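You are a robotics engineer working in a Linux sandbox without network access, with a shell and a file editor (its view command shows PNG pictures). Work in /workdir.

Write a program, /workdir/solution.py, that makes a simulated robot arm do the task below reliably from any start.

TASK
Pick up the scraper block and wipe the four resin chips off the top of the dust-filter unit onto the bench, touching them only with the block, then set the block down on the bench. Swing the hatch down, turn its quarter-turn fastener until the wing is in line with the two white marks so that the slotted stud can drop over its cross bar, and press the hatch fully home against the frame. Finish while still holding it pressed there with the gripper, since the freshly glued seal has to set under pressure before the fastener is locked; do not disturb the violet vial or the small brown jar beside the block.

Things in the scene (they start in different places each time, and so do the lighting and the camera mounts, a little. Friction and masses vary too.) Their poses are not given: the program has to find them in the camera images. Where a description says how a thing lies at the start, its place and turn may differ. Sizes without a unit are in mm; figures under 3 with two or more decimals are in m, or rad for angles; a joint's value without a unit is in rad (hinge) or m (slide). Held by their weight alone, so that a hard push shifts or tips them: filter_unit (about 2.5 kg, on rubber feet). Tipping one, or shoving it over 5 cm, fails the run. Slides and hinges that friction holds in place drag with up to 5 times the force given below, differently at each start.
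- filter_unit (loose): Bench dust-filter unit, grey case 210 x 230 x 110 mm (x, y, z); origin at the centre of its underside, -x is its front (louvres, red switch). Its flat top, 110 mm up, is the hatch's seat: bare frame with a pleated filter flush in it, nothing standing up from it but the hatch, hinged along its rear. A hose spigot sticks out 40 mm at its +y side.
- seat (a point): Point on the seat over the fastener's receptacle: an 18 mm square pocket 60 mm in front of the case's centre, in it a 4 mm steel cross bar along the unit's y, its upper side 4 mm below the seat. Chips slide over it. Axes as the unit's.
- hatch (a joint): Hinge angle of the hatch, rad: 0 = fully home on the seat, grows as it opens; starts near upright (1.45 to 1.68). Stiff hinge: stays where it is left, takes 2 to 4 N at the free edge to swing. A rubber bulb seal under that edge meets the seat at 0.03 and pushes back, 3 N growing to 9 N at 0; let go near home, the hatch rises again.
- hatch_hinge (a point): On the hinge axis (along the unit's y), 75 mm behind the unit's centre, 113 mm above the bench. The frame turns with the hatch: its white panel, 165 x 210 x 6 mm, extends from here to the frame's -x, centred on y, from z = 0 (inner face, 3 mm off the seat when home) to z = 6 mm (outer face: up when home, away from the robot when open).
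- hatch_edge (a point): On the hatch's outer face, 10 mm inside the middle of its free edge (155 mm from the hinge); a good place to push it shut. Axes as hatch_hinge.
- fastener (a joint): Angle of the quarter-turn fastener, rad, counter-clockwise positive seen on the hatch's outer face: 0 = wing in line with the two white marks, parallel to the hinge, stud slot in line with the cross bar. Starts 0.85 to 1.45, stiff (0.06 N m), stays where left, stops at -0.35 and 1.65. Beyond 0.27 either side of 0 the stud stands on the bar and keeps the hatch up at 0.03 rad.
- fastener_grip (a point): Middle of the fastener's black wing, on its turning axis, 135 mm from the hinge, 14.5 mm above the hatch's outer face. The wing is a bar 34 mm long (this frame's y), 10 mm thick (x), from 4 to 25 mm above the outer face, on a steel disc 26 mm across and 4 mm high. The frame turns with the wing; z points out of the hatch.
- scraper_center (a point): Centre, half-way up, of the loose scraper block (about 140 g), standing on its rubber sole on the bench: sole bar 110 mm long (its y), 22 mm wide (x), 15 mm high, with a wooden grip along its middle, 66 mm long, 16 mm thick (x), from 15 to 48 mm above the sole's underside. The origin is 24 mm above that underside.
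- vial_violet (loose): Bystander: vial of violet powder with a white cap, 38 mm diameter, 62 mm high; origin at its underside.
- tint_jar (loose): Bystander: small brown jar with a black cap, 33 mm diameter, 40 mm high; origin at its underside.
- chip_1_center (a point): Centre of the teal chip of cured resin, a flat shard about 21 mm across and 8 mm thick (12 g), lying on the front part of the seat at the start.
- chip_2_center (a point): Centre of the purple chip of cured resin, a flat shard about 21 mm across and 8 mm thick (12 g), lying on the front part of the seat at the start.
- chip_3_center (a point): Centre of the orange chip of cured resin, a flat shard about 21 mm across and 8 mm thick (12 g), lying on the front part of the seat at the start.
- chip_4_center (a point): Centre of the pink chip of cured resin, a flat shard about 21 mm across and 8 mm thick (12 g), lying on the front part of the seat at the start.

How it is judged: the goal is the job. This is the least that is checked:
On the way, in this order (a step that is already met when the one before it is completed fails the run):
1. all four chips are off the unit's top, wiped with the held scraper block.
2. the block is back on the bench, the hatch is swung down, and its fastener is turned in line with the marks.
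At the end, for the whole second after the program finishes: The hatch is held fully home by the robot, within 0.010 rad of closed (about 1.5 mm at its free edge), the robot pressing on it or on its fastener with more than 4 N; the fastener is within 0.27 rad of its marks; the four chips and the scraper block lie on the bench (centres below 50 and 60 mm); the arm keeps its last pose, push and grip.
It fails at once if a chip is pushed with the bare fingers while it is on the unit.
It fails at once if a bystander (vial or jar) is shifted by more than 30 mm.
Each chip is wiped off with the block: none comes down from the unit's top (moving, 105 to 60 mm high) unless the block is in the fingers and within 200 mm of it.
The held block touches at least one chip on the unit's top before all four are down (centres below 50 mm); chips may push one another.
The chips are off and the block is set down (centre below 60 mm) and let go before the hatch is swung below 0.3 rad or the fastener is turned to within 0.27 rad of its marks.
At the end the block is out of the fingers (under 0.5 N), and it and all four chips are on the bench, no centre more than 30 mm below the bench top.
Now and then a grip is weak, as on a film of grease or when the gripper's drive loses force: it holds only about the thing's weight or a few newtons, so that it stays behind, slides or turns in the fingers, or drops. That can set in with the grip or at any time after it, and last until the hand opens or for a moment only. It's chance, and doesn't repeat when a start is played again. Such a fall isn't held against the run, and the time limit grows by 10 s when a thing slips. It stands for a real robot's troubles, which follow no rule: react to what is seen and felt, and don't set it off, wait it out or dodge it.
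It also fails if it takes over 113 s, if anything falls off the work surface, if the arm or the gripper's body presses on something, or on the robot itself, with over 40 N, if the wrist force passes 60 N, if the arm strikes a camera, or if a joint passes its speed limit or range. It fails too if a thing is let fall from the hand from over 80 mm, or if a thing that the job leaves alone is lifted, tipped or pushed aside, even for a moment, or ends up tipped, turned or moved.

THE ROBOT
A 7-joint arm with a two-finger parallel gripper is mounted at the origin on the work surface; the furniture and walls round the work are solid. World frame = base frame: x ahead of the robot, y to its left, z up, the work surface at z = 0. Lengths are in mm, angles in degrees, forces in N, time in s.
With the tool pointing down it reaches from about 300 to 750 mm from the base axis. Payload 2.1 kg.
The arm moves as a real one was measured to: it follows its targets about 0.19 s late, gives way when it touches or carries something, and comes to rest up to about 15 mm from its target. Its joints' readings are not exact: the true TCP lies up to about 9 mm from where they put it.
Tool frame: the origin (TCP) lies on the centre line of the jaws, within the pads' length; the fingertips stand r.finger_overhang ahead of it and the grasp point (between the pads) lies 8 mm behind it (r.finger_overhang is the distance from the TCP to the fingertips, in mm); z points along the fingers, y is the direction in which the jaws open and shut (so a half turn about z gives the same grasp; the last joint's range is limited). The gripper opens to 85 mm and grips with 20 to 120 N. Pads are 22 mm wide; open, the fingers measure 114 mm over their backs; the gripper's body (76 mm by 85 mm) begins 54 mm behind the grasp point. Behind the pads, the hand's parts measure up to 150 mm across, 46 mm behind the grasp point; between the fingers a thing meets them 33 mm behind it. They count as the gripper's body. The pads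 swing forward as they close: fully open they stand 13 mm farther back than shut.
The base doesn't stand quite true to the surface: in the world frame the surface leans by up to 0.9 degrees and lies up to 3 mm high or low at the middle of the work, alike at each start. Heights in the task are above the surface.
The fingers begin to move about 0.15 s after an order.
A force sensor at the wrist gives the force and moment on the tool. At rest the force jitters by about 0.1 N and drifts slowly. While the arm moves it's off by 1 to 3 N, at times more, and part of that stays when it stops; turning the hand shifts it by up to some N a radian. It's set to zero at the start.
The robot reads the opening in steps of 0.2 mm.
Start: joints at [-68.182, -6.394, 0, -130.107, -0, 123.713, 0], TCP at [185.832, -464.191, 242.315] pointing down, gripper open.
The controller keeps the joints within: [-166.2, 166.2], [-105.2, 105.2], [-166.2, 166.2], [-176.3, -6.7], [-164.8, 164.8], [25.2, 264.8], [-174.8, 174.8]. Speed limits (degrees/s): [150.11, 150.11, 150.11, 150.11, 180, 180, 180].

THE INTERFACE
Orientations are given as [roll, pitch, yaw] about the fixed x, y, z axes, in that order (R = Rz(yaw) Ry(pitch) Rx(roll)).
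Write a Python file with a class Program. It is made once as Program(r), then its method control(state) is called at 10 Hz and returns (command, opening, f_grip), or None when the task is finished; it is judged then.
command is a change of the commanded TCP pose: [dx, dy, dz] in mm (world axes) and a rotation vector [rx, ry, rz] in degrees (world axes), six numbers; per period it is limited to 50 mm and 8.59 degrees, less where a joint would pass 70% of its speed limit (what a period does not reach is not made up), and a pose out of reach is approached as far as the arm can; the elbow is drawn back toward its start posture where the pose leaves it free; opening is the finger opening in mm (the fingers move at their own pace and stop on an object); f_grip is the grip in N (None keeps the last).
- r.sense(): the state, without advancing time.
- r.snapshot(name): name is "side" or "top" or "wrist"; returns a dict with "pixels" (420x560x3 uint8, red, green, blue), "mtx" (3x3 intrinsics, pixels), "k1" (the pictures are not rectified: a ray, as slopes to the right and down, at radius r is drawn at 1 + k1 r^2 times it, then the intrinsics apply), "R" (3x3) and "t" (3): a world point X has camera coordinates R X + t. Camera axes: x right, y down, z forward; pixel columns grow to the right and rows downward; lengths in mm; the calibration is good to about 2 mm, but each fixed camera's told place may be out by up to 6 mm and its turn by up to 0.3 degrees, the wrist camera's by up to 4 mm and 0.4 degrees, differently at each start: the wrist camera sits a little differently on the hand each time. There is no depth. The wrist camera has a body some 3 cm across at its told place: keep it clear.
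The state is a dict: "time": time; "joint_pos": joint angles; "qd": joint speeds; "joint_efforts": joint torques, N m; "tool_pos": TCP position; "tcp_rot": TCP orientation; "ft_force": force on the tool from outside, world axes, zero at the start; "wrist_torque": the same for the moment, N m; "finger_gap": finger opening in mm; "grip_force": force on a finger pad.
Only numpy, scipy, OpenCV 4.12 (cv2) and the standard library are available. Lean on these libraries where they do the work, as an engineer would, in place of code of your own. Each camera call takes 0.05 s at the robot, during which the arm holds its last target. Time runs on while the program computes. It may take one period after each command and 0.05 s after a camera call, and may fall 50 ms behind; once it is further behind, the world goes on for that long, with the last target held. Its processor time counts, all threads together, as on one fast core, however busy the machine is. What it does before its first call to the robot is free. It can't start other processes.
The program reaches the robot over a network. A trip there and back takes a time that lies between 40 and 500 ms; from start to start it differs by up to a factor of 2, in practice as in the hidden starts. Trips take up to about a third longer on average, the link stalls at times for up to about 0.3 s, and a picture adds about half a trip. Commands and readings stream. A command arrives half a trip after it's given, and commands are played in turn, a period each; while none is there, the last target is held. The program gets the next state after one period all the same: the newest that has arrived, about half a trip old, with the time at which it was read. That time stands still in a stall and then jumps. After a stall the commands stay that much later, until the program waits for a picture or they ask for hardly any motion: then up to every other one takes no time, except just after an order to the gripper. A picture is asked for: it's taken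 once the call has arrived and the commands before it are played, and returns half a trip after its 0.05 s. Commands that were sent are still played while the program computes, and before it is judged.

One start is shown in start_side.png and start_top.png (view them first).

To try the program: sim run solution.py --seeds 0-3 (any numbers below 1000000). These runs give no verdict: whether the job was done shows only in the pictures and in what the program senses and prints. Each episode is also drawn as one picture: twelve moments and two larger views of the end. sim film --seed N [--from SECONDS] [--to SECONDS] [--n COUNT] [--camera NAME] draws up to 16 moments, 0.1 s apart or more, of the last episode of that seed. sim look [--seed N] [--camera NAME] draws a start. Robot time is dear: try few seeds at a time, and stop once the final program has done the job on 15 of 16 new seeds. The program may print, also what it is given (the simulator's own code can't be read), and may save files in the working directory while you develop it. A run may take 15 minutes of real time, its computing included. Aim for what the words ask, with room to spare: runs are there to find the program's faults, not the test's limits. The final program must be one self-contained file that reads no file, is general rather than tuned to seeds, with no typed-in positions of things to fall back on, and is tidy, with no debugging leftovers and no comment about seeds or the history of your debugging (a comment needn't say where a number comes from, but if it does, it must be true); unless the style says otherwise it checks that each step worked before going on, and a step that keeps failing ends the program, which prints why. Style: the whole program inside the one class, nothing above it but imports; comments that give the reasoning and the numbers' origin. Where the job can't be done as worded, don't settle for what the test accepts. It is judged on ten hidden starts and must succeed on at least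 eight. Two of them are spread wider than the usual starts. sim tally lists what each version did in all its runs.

View /workdir/start_side.png

View /workdir/start_top.png

```bash
cd /workdir; ls -la; sim --help; sim run --help; sim look --help; sim film --help; nproc; python3 -c "import matplotlib; print(1)"
```

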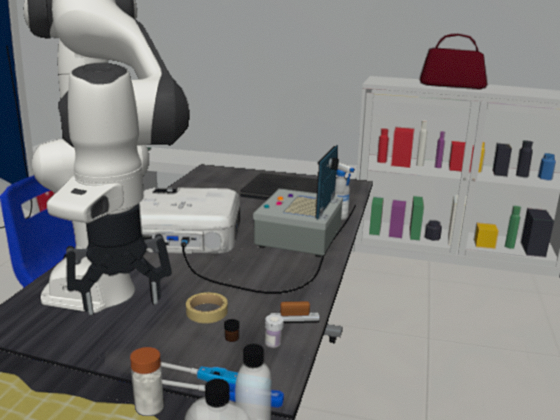

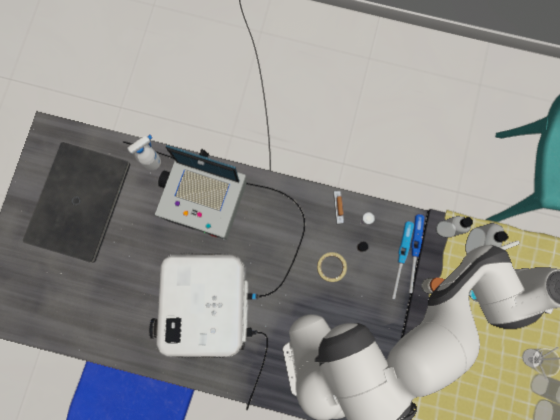

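```text
total 572
drwxr-xr-x  3 agent agent   4096 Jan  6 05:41 .
drwxr-xr-x 23 root  root    4096 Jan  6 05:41 ..
drwxr-xr-x  2 agent agent   4096 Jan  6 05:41 pics
-rw-r--r--  1 agent agent 331333 Jan  1  1970 start_side.png
-rw-r--r--  1 agent agent 241134 Jan  1  1970 start_top.png
usage: sim [-h] {run,look,film,tally} ...

positional arguments:
  {run,look,film,tally}

options:
  -h, --help            show this help message and exit
usage: sim run [-h] [--seeds SEEDS] [--film] program

positional arguments:
  program

options:
  -h, --help     show this help message and exit
  --seeds SEEDS
  --film
usage: sim look [-h] [--seed SEED] [--camera CAMERA]

options:
  -h, --help       show this help message and exit
  --seed SEED
  --camera CAMERA
usage: sim film [-h] [--seed SEED] [--from START] [--to STOP] [--n N]
                [--camera CAMERA]

options:
  -h, --help       show this help message and exit
  --seed SEED
  --from START
  --to STOP
  --n N
  --camera CAMERA
4
Traceback (most recent call last):
  File "<string>", line 1, in <module>
    import matplotlib; print(1)
    ^^^^^^^^^^^^^^^^^
ModuleNotFoundError: No module named 'matplotlib'
```

```bash
cd /workdir; mkdir -p d; cat > p0.py <<'E'
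import numpy as np, pickle, time, os
class Program:
    def __init__(s,r):
        s.r=r
        print([a for a in dir(r) if not a.startswith('_')], r.finger_overhang)
        st=r.sense(); print(st)
        d={}
        for n in ('top','side','wrist'):
            d[n]=r.snapshot(n); print(n, r.sense()['time'], {k:v for k,v in d[n].items() if k!='pixels'}, -np.array(d[n]['R']).T@d[n]['t'])
        d['st']=st
        pickle.dump(d,open('d/s0_%d.pkl'%(time.time_ns()),'wb'))
    def control(s,st): return None
E
sim run p0.py --seeds 0-7 | cut -c1-400 | head -120; ls d pics; sim tally
```

```text
seed 0: ran (2.01 s)
  peaks (forces smoothed over 0.04 s; joint_speed as a share of its limit): {'wrist_N': 0.07, 'joint_speed': 0.0}
  printed:
    ['PlanningError', 'finger_overhang', 'sense', 'snapshot'] 11.0
    {'time': 0.0, 'joint_pos': array([-6.81822276e+01, -6.27088089e+00,  4.82706521e-04, -1.30125126e+02,
           -1.83392189e-08,  1.23722019e+02,  4.74478669e-04]), 'qd': array([-0.20985719, -0.08662261, -0.14926254,  0.00099611,  0.10602416,
            0.32485366,  0.04001636]), 'joint_efforts': array([ -0.37167768, -26.99941089,  -0.46636936,  23.13775732,
             0.65732057,   2.46237804,   0.07965738]), 'tool_pos': array([ 185.72874556, -463.92655262,  241.11149245]), 'tcp_rot': array([ 1.79999946e+02,  1.32225675e-01, -6.81822223e+01]), 'ft_force': array([0., 0., 0.]), 'wrist_torque': array([-0.00224233, -0.00145042, -0.00337282]), 'grip_force': 0.0, 'finger_gap': 85.491}
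    top 0.175 {'mtx': array([[453.24325144,   0.        , 277.75168874],
           [  0.        , 453.24325144, 216.08162964],
           [  0.        ,   0.        ,   1.        ]]), 'k1': 0.026998404252119017, 'R': array([[ 0.00259485, -0.99999517, -0.00171298],
           [-0.9825241 , -0.00223069, -0.18612203],
           [ 0.18611731,  0.002166  , -0.98252514]]), 't': array([ 118.13550949,  460.07572614, 1463.52262607])} [ 179.34204558  115.99123495 1523.78036918]
    side 0.4083 {'mtx': array([[532.07281024,   0.        , 273.91238224],
           [  0.        , 532.07281024, 207.06284385],
           [  0.        ,   0.        ,   1.        ]]), 'k1': -0.1347317664739877, 'R': array([[ 0.99980416, -0.01724433, -0.00970946],
           [-0.01538489, -0.36867864, -0.92942959],
           [ 0.01244772,  0.92939695, -0.36887174]]), 't': array([-413.6699535 ,  201.6344857 , 1278.13827109])} [  400.781161   -1120.69294174   654.8576392 ]
    wrist 0.65 {'mtx': array([[307.46898132,   0.        , 279.55660341],
           [  0.        , 307.46898132, 204.77563163],
           [  0.        ,   0.        ,   1.        ]]), 'k1': -0.03725212886235581, 'R': array([[ 9.28193195e-01,  3.72098593e-01,  1.73523909e-04],
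           [ 3.56812306e-01, -8.90193926e-01,  2.83266222e-01],
           [ 1.05557433e-01, -2.62863864e-01, -9.59041301e-01]]), 't': array([ -15.29598361, -515.35800689,  236.75197407])} [ 173.09277596 -390.84341475  373.04109111]
seed 1: ran (2.36 s)
  peaks (forces smoothed over 0.04 s; joint_speed as a share of its limit): {'wrist_N': 0.07, 'joint_speed': 0.0}
  printed:
    ['PlanningError', 'finger_overhang', 'sense', 'snapshot'] 11.0
    {'time': 0.0, 'joint_pos': array([-6.81819233e+01, -6.27060205e+00,  5.83964710e-05, -1.30125429e+02,
            8.59298413e-05,  1.23722824e+02, -1.26902734e-04]), 'qd': array([-0.18030962, -0.01158236,  0.23624291,  0.1757981 ,  0.13138799,
            0.17147869,  0.09790544]), 'joint_efforts': array([ -0.36454745, -26.94635522,  -0.44086356,  23.20091417,
             0.7045819 ,   2.48275513,   0.07882667]), 'tool_pos': array([ 185.72853294, -463.92787212,  241.10789741]), 'tcp_rot': array([-1.79999935e+02,  1.32002592e-01, -6.81817861e+01]), 'ft_force': array([0., 0., 0.]), 'wrist_torque': array([ 0.00332833, -0.00761508,  0.002253  ]), 'grip_force': 0.0, 'finger_gap': 85.491}
    top 0.2583 {'mtx': array([[453.24325144,   0.        , 277.75168874],
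           [  0.        , 453.24325144, 216.08162964],
           [  0.        ,   0.        ,   1.        ]]), 'k1': 0.026998404252119017, 'R': array([[-1.91161398e-02, -9.99816889e-01, -8.72802289e-04],
           [-9.86434427e-01,  1.90026104e-02, -1.63052209e-01],
           [ 1.63038938e-01, -2.25596661e-03, -9.86617056e-01]]), 't': array([ 110.05023117,  422.45583142, 1469.94587433])} [ 179.17029676  105.318465   1519.25207981]
    side 0.6 {'mtx': array([[532.07281024,   0.        , 273.91238224],
           [  0.        , 532.07281024, 207.06284385],
           [  0.        ,   0.        ,   1.        ]]), 'k1': -0.1347317664739877, 'R': array([[ 9.99999393e-01, -1.26310923e-04,  1.09461695e-03],
           [ 9.52735010e-04, -3.99956392e-01, -9.16533675e-01],
           [ 5.53567259e-04,  9.16534161e-01, -3.99956028e-01]]), 't': array([-418.97746285,  175.00045837, 1293.7141239 ])} [  418.09432166 -1115.7935591    678.281196  ]
    wrist 0.9583 {'mtx': array([[307.46898132,   0.        , 279.55660341],
           [  0.        , 307.46898132, 204.77563163],
           [  0.        ,   0.        ,   1.        ]]), 'k1': -0.03725212886235581, 'R': array([[ 9.28193132e-01,  3.72098749e-01,  1.73282799e-04],
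           [ 3.56812524e-01, -8.90193854e-01,  2.83266173e-01],
           [ 1.05557244e-01, -2.62863887e-01, -9.59041316e-01]]), 't': array([ -15.29644305, -515.35809847,  236.75209529])} [ 173.09337855 -390.84324872  373.04120776]
seed 2: ran (2.09 s)
  peaks (forces smoothed over 0.04 s; joint_speed as a share of its limit): {'wrist_N': 0.07, 'joint_speed': 0.0}
  printed:
    ['PlanningError', 'finger_overhang', 'sense', 'snapshot'] 11.0
    {'time': 0.0, 'joint_pos': array([-6.81815138e+01, -6.27059164e+00,  2.54080708e-04, -1.30125154e+02,
           -2.45091844e-04,  1.23723068e+02,  7.58647380e-05]), 'qd': array([ 0.11816127,  0.06903714,  0.13917091, -0.14631198,  0.10644434,
            0.06837835,  0.0354455 ]), 'joint_efforts': array([-3.72634821e-01, -2.69950543e+01, -5.20159471e-01,  2.31371786e+01,
            6.71855744e-01,  2.46597885e+00,  2.22692724e-02]), 'tool_pos': array([ 185.73361192, -463.92919954,  241.11034531]), 'tcp_rot': array([ 1.79999769e+02,  1.31494432e-01, -6.81812011e+01]), 'ft_force': array([0., 0., 0.]), 'wrist_torque': array([ 0.00083823,  0.0043731 , -0.00238175]), 'grip_force': 0.0, 'finger_gap': 85.491}
    top 0.1917 {'mtx': array([[453.24325144,   0.        , 277.75168874],
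           [  0.        , 453.24325144, 216.08162964],
           [  0.        ,   0.        ,   1.        ]]), 'k1': 0.026998404252119017, 'R': array([[-0.02893911, -0.99950838, -0.01206313],
           [-0.98287552,  0.03065052, -0.18170377],
           [ 0.18198419,  0.00659821, -0.98327932]]), 't': array([ 121.08308578,  440.55350394, 1491.35627323])} [ 165.11003299   97.68007814 1547.93065624]
    side 0.45 {'mtx': array([[532.07281024,   0.        , 273.91238224],
           [  0.        , 532.07281024, 207.06284385],
           [  0.        ,   0.        ,   1.        ]]), 'k1': -0.1347317664739877, 'R': array([[ 0.9999414 , -0.01019702, -0.0036345 ],
           [-0.00712352, -0.36700098, -0.93019328],
           [ 0.00815133,  0.93016466, -0.36705211]]), 't': array([-432.18667803,  218.06926284, 1286.27921366])} [  423.22988662 -1120.82685392   673.40728402]
    wrist 0.7167 {'mtx': array([[307.46898132,   0.        , 279.55660341],
           [  0.        , 307.46898132, 204.77563163],
           [  0.        ,   0.        ,   1.        ]]), 'k1': -0.03725212886235581, 'R': array([[ 9.28193223e-01,  3.72098524e-01,  1.73467061e-04],
           [ 3.56812237e-01, -8.90193906e-01,  2.83266372e-01],
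           [ 1.05557418e-01, -2.62864032e-01, -9.59041257e-01]]), 't': array([ -15.29632213, -515.3579174 ,  236.75180864])} [ 173.0930444  -390.84320336  373.0409733 ]
seed 3: ran (2.3 s)
  peaks (forces smoothed over 0.04 s; joint_speed as a share of its limit): {'wrist_N': 0.07, 'joint_speed': 0.0}
  printed:
    ['PlanningError', 'finger_overhang', 'sense', 'snapshot'] 11.0
    {'time': 0.0, 'joint_pos': array([-6.81818089e+01, -6.27064638e+00, -4.98069577e-05, -1.30125189e+02,
            4.95424228e-04,  1.23722664e+02,  1.71804865e-04]), 'qd': array([ 0.01268874,  0.10891609, -0.02179521, -0.09926605,  0.00855026,
           -0.10484049,  0.00909532]), 'joint_efforts': array([ -0.31876948, -26.9723977 ,  -0.49245968,  23.08872536,
             0.67047639,   2.4967737 ,   0.08989962]), 'tool_pos': array([ 185.7301607 , -463.92835627,  241.10993312]), 'tcp_rot': array([-1.79999584e+02,  1.31878675e-01, -6.81823052e+01]), 'ft_force': array([0., 0., 0.]), 'wrist_torque': array([-0.00221515, -0.00307946, -0.00470903]), 'grip_force': 0.0, 'finger_gap': 85.491}
    top 0.2417 {'mtx': array([[453.24325144,   0.        , 277.75168874],
           [  0.        , 453.24325144, 216.08162964],
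           [  0.        ,   0.        ,   1.        ]]), 'k1': 0.026998404252119017, 'R': array([[-0.01228189, -0.9998881 , -0.00854052],
           [-0.98540532,  0.01355334, -0.16968399],
           [ 0.16978075,  0.00633184, -0.98546152]]), 't': array([ 112.65692658,  438.29266967, 1489.34167851])} [ 180.41801774   97.27371843 1543.02230876]
    side 0.575 {'mtx': array([[532.07281024,   0.        , 273.91238224],
           [  0.        , 532.07281024, 207.06284385],
           [  0.        ,   0.        ,   1.        ]]), 'k1': -0.1347317664739877, 'R': array([[ 0.99922811, -0.01039663,  0.03788273],
           [ 0.03094328, -0.38579473, -0.92206558],
           [ 0.02420133,  0.92252606, -0.38517524]]), 't': array([-436.96644324,  171.88974798, 1284.56116493])} [  400.22222705 -1123.26997018   669.82825225]
    wrist 0.9083 {'mtx': array([[307.46898132,   0.        , 279.55660341],
           [  0.        , 307.46898132, 204.77563163],
           [  0.        ,   0.        ,   1.        ]]), 'k1': -0.03725212886235581, 'R': array([[ 9.28193207e-01,  3.72098562e-01,  1.73560109e-04],
           [ 3.56812267e-01, -8.90193942e-01,  2.83266222e-01],
           [ 1.05557456e-01, -2.62863854e-01, -9.59041301e-01]]), 't': array([ -15.29598396, -515.35814208,  236.75211474])} [ 173.09278424 -390.84350894  373.04126465]
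seed 4: ran (2.41 s)
  peaks (forces smoothed over 0.04 s; joint_speed as a share of its limit): {'wrist_N': 0.07, 'joint_speed': 0.0}
  printed:
    ['PlanningError', 'finger_overhang', 'sense', 'snapshot'] 11.0
    {'time': 0.0, 'joint_pos': array([-6.81818516e+01, -6.27058924e+00,  1.68164404e-04, -1.30124945e+02,
            1.49397213e-04,  1.23722643e+02, -4.88444787e-04]), 'qd': array([-0.06621836, -0.09266819, -0.07468377,  0.04865055,  0.08604643,
           -0.02237227,  0.00857142]), 'joint_efforts': array([-3.53594869e-01, -2.70379925e+01, -5.11847952e-01,  2.31469084e+01,
            6.46340707e-01,  2.53582557e+00,  9.41654065e-03]), 'tool_pos': array([ 185.73113767, -463.92966475,  241.11132871]), 'tcp_rot': array([-1.79999893e+02,  1.31712590e-01, -6.81812790e+01]), 'ft_force': array([0., 0., 0.]), 'wrist_torque': array([ 0.00874663, -0.0062822 ,  0.00939288]), 'grip_force': 0.0, 'finger_gap': 85.491}
    top 0.275 {'mtx': array([[453.24325144,   0.        , 277.75168874],
           [  0.        , 453.24325144, 216.08162964],
           [  0.        ,   0.        ,   1.        ]]), 'k1': 0.026998404252119017, 'R': array([[-0.03202668, -0.99948409, -0.00241788],
           [-0.98147819,  0.03190668, -0.1888982 ],
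           [ 0.18887789, -0.00367668, -0.9819937 ]]), 't': array([ 113.9410045 ,  460.73662202, 1454.68308441])} [ 181.09462937  104.53005384 1515.79743584]
    side 0.6333 {'mtx': array([[532.07281024,   0.        , 273.91238224],
           [  0.        , 532.07281024, 207.06284385],
           [  0.        ,   0.        ,   1.        ]]), 'k1': -0.1347317664739877, 'R': array([[ 0.99945342, -0.00724035,  0.03225586],
           [ 0.02703172, -0.38268654, -0.9234827 ],
           [ 0.01903022,  0.92384988, -0.38228165]]), 't': array([-437.80491617,  189.77374325, 1281.56145675])} [  408.04731157 -1114.51639637   679.29196921]
    wrist 1.0083 {'mtx': array([[307.46898132,   0.        , 279.55660341],
           [  0.        , 307.46898132, 204.77563163],
           [  0.        ,   0.        ,   1.        ]]), 'k1': -0.03725212886235581, 'R': array([[ 9.28193204e-01,  3.72098569e-01,  1.73474865e-04],
           [ 3.56812311e-01, -8.90193967e-01,  2.83266086e-01],
           [ 1.05557331e-01, -2.62863758e-01, -9.59041341e-01]]), 't': array([ -15.29703216, -515.35808645,  236.75226423])} [ 173.09377377 -390.84306598  373.0413306 ]
seed 5: ran (2.43 s)
  peaks (forces smoothed over 0.04 s; joint_speed as a share of its limit): {'wrist_N': 0.07, 'joint_speed': 0.0}
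  printed:
    ['PlanningError', 'finger_overhang', 'sense', 'snapshot'] 11.0
    {'time': 0.0, 'joint_pos': array([-6.81817859e+01, -6.27091186e+00,  8.90516386e-05, -1.30125653e+02,
d:
s0_1799214286762606653.pkl
s0_1799214286785667562.pkl
s0_1799214286888819795.pkl
s0_1799214287004188639.pkl
s0_1799214292235723277.pkl
s0_1799214292264901435.pkl
s0_1799214292375694328.pkl
s0_1799214292607180205.pkl

pics:
version 1, p0.py: 8 runs, on seeds 0-7; peak wrist force 0 N, highest fall 0 mm, largest shift of a thing to be left alone 0 mm
The program as it stands hasn't run.
```

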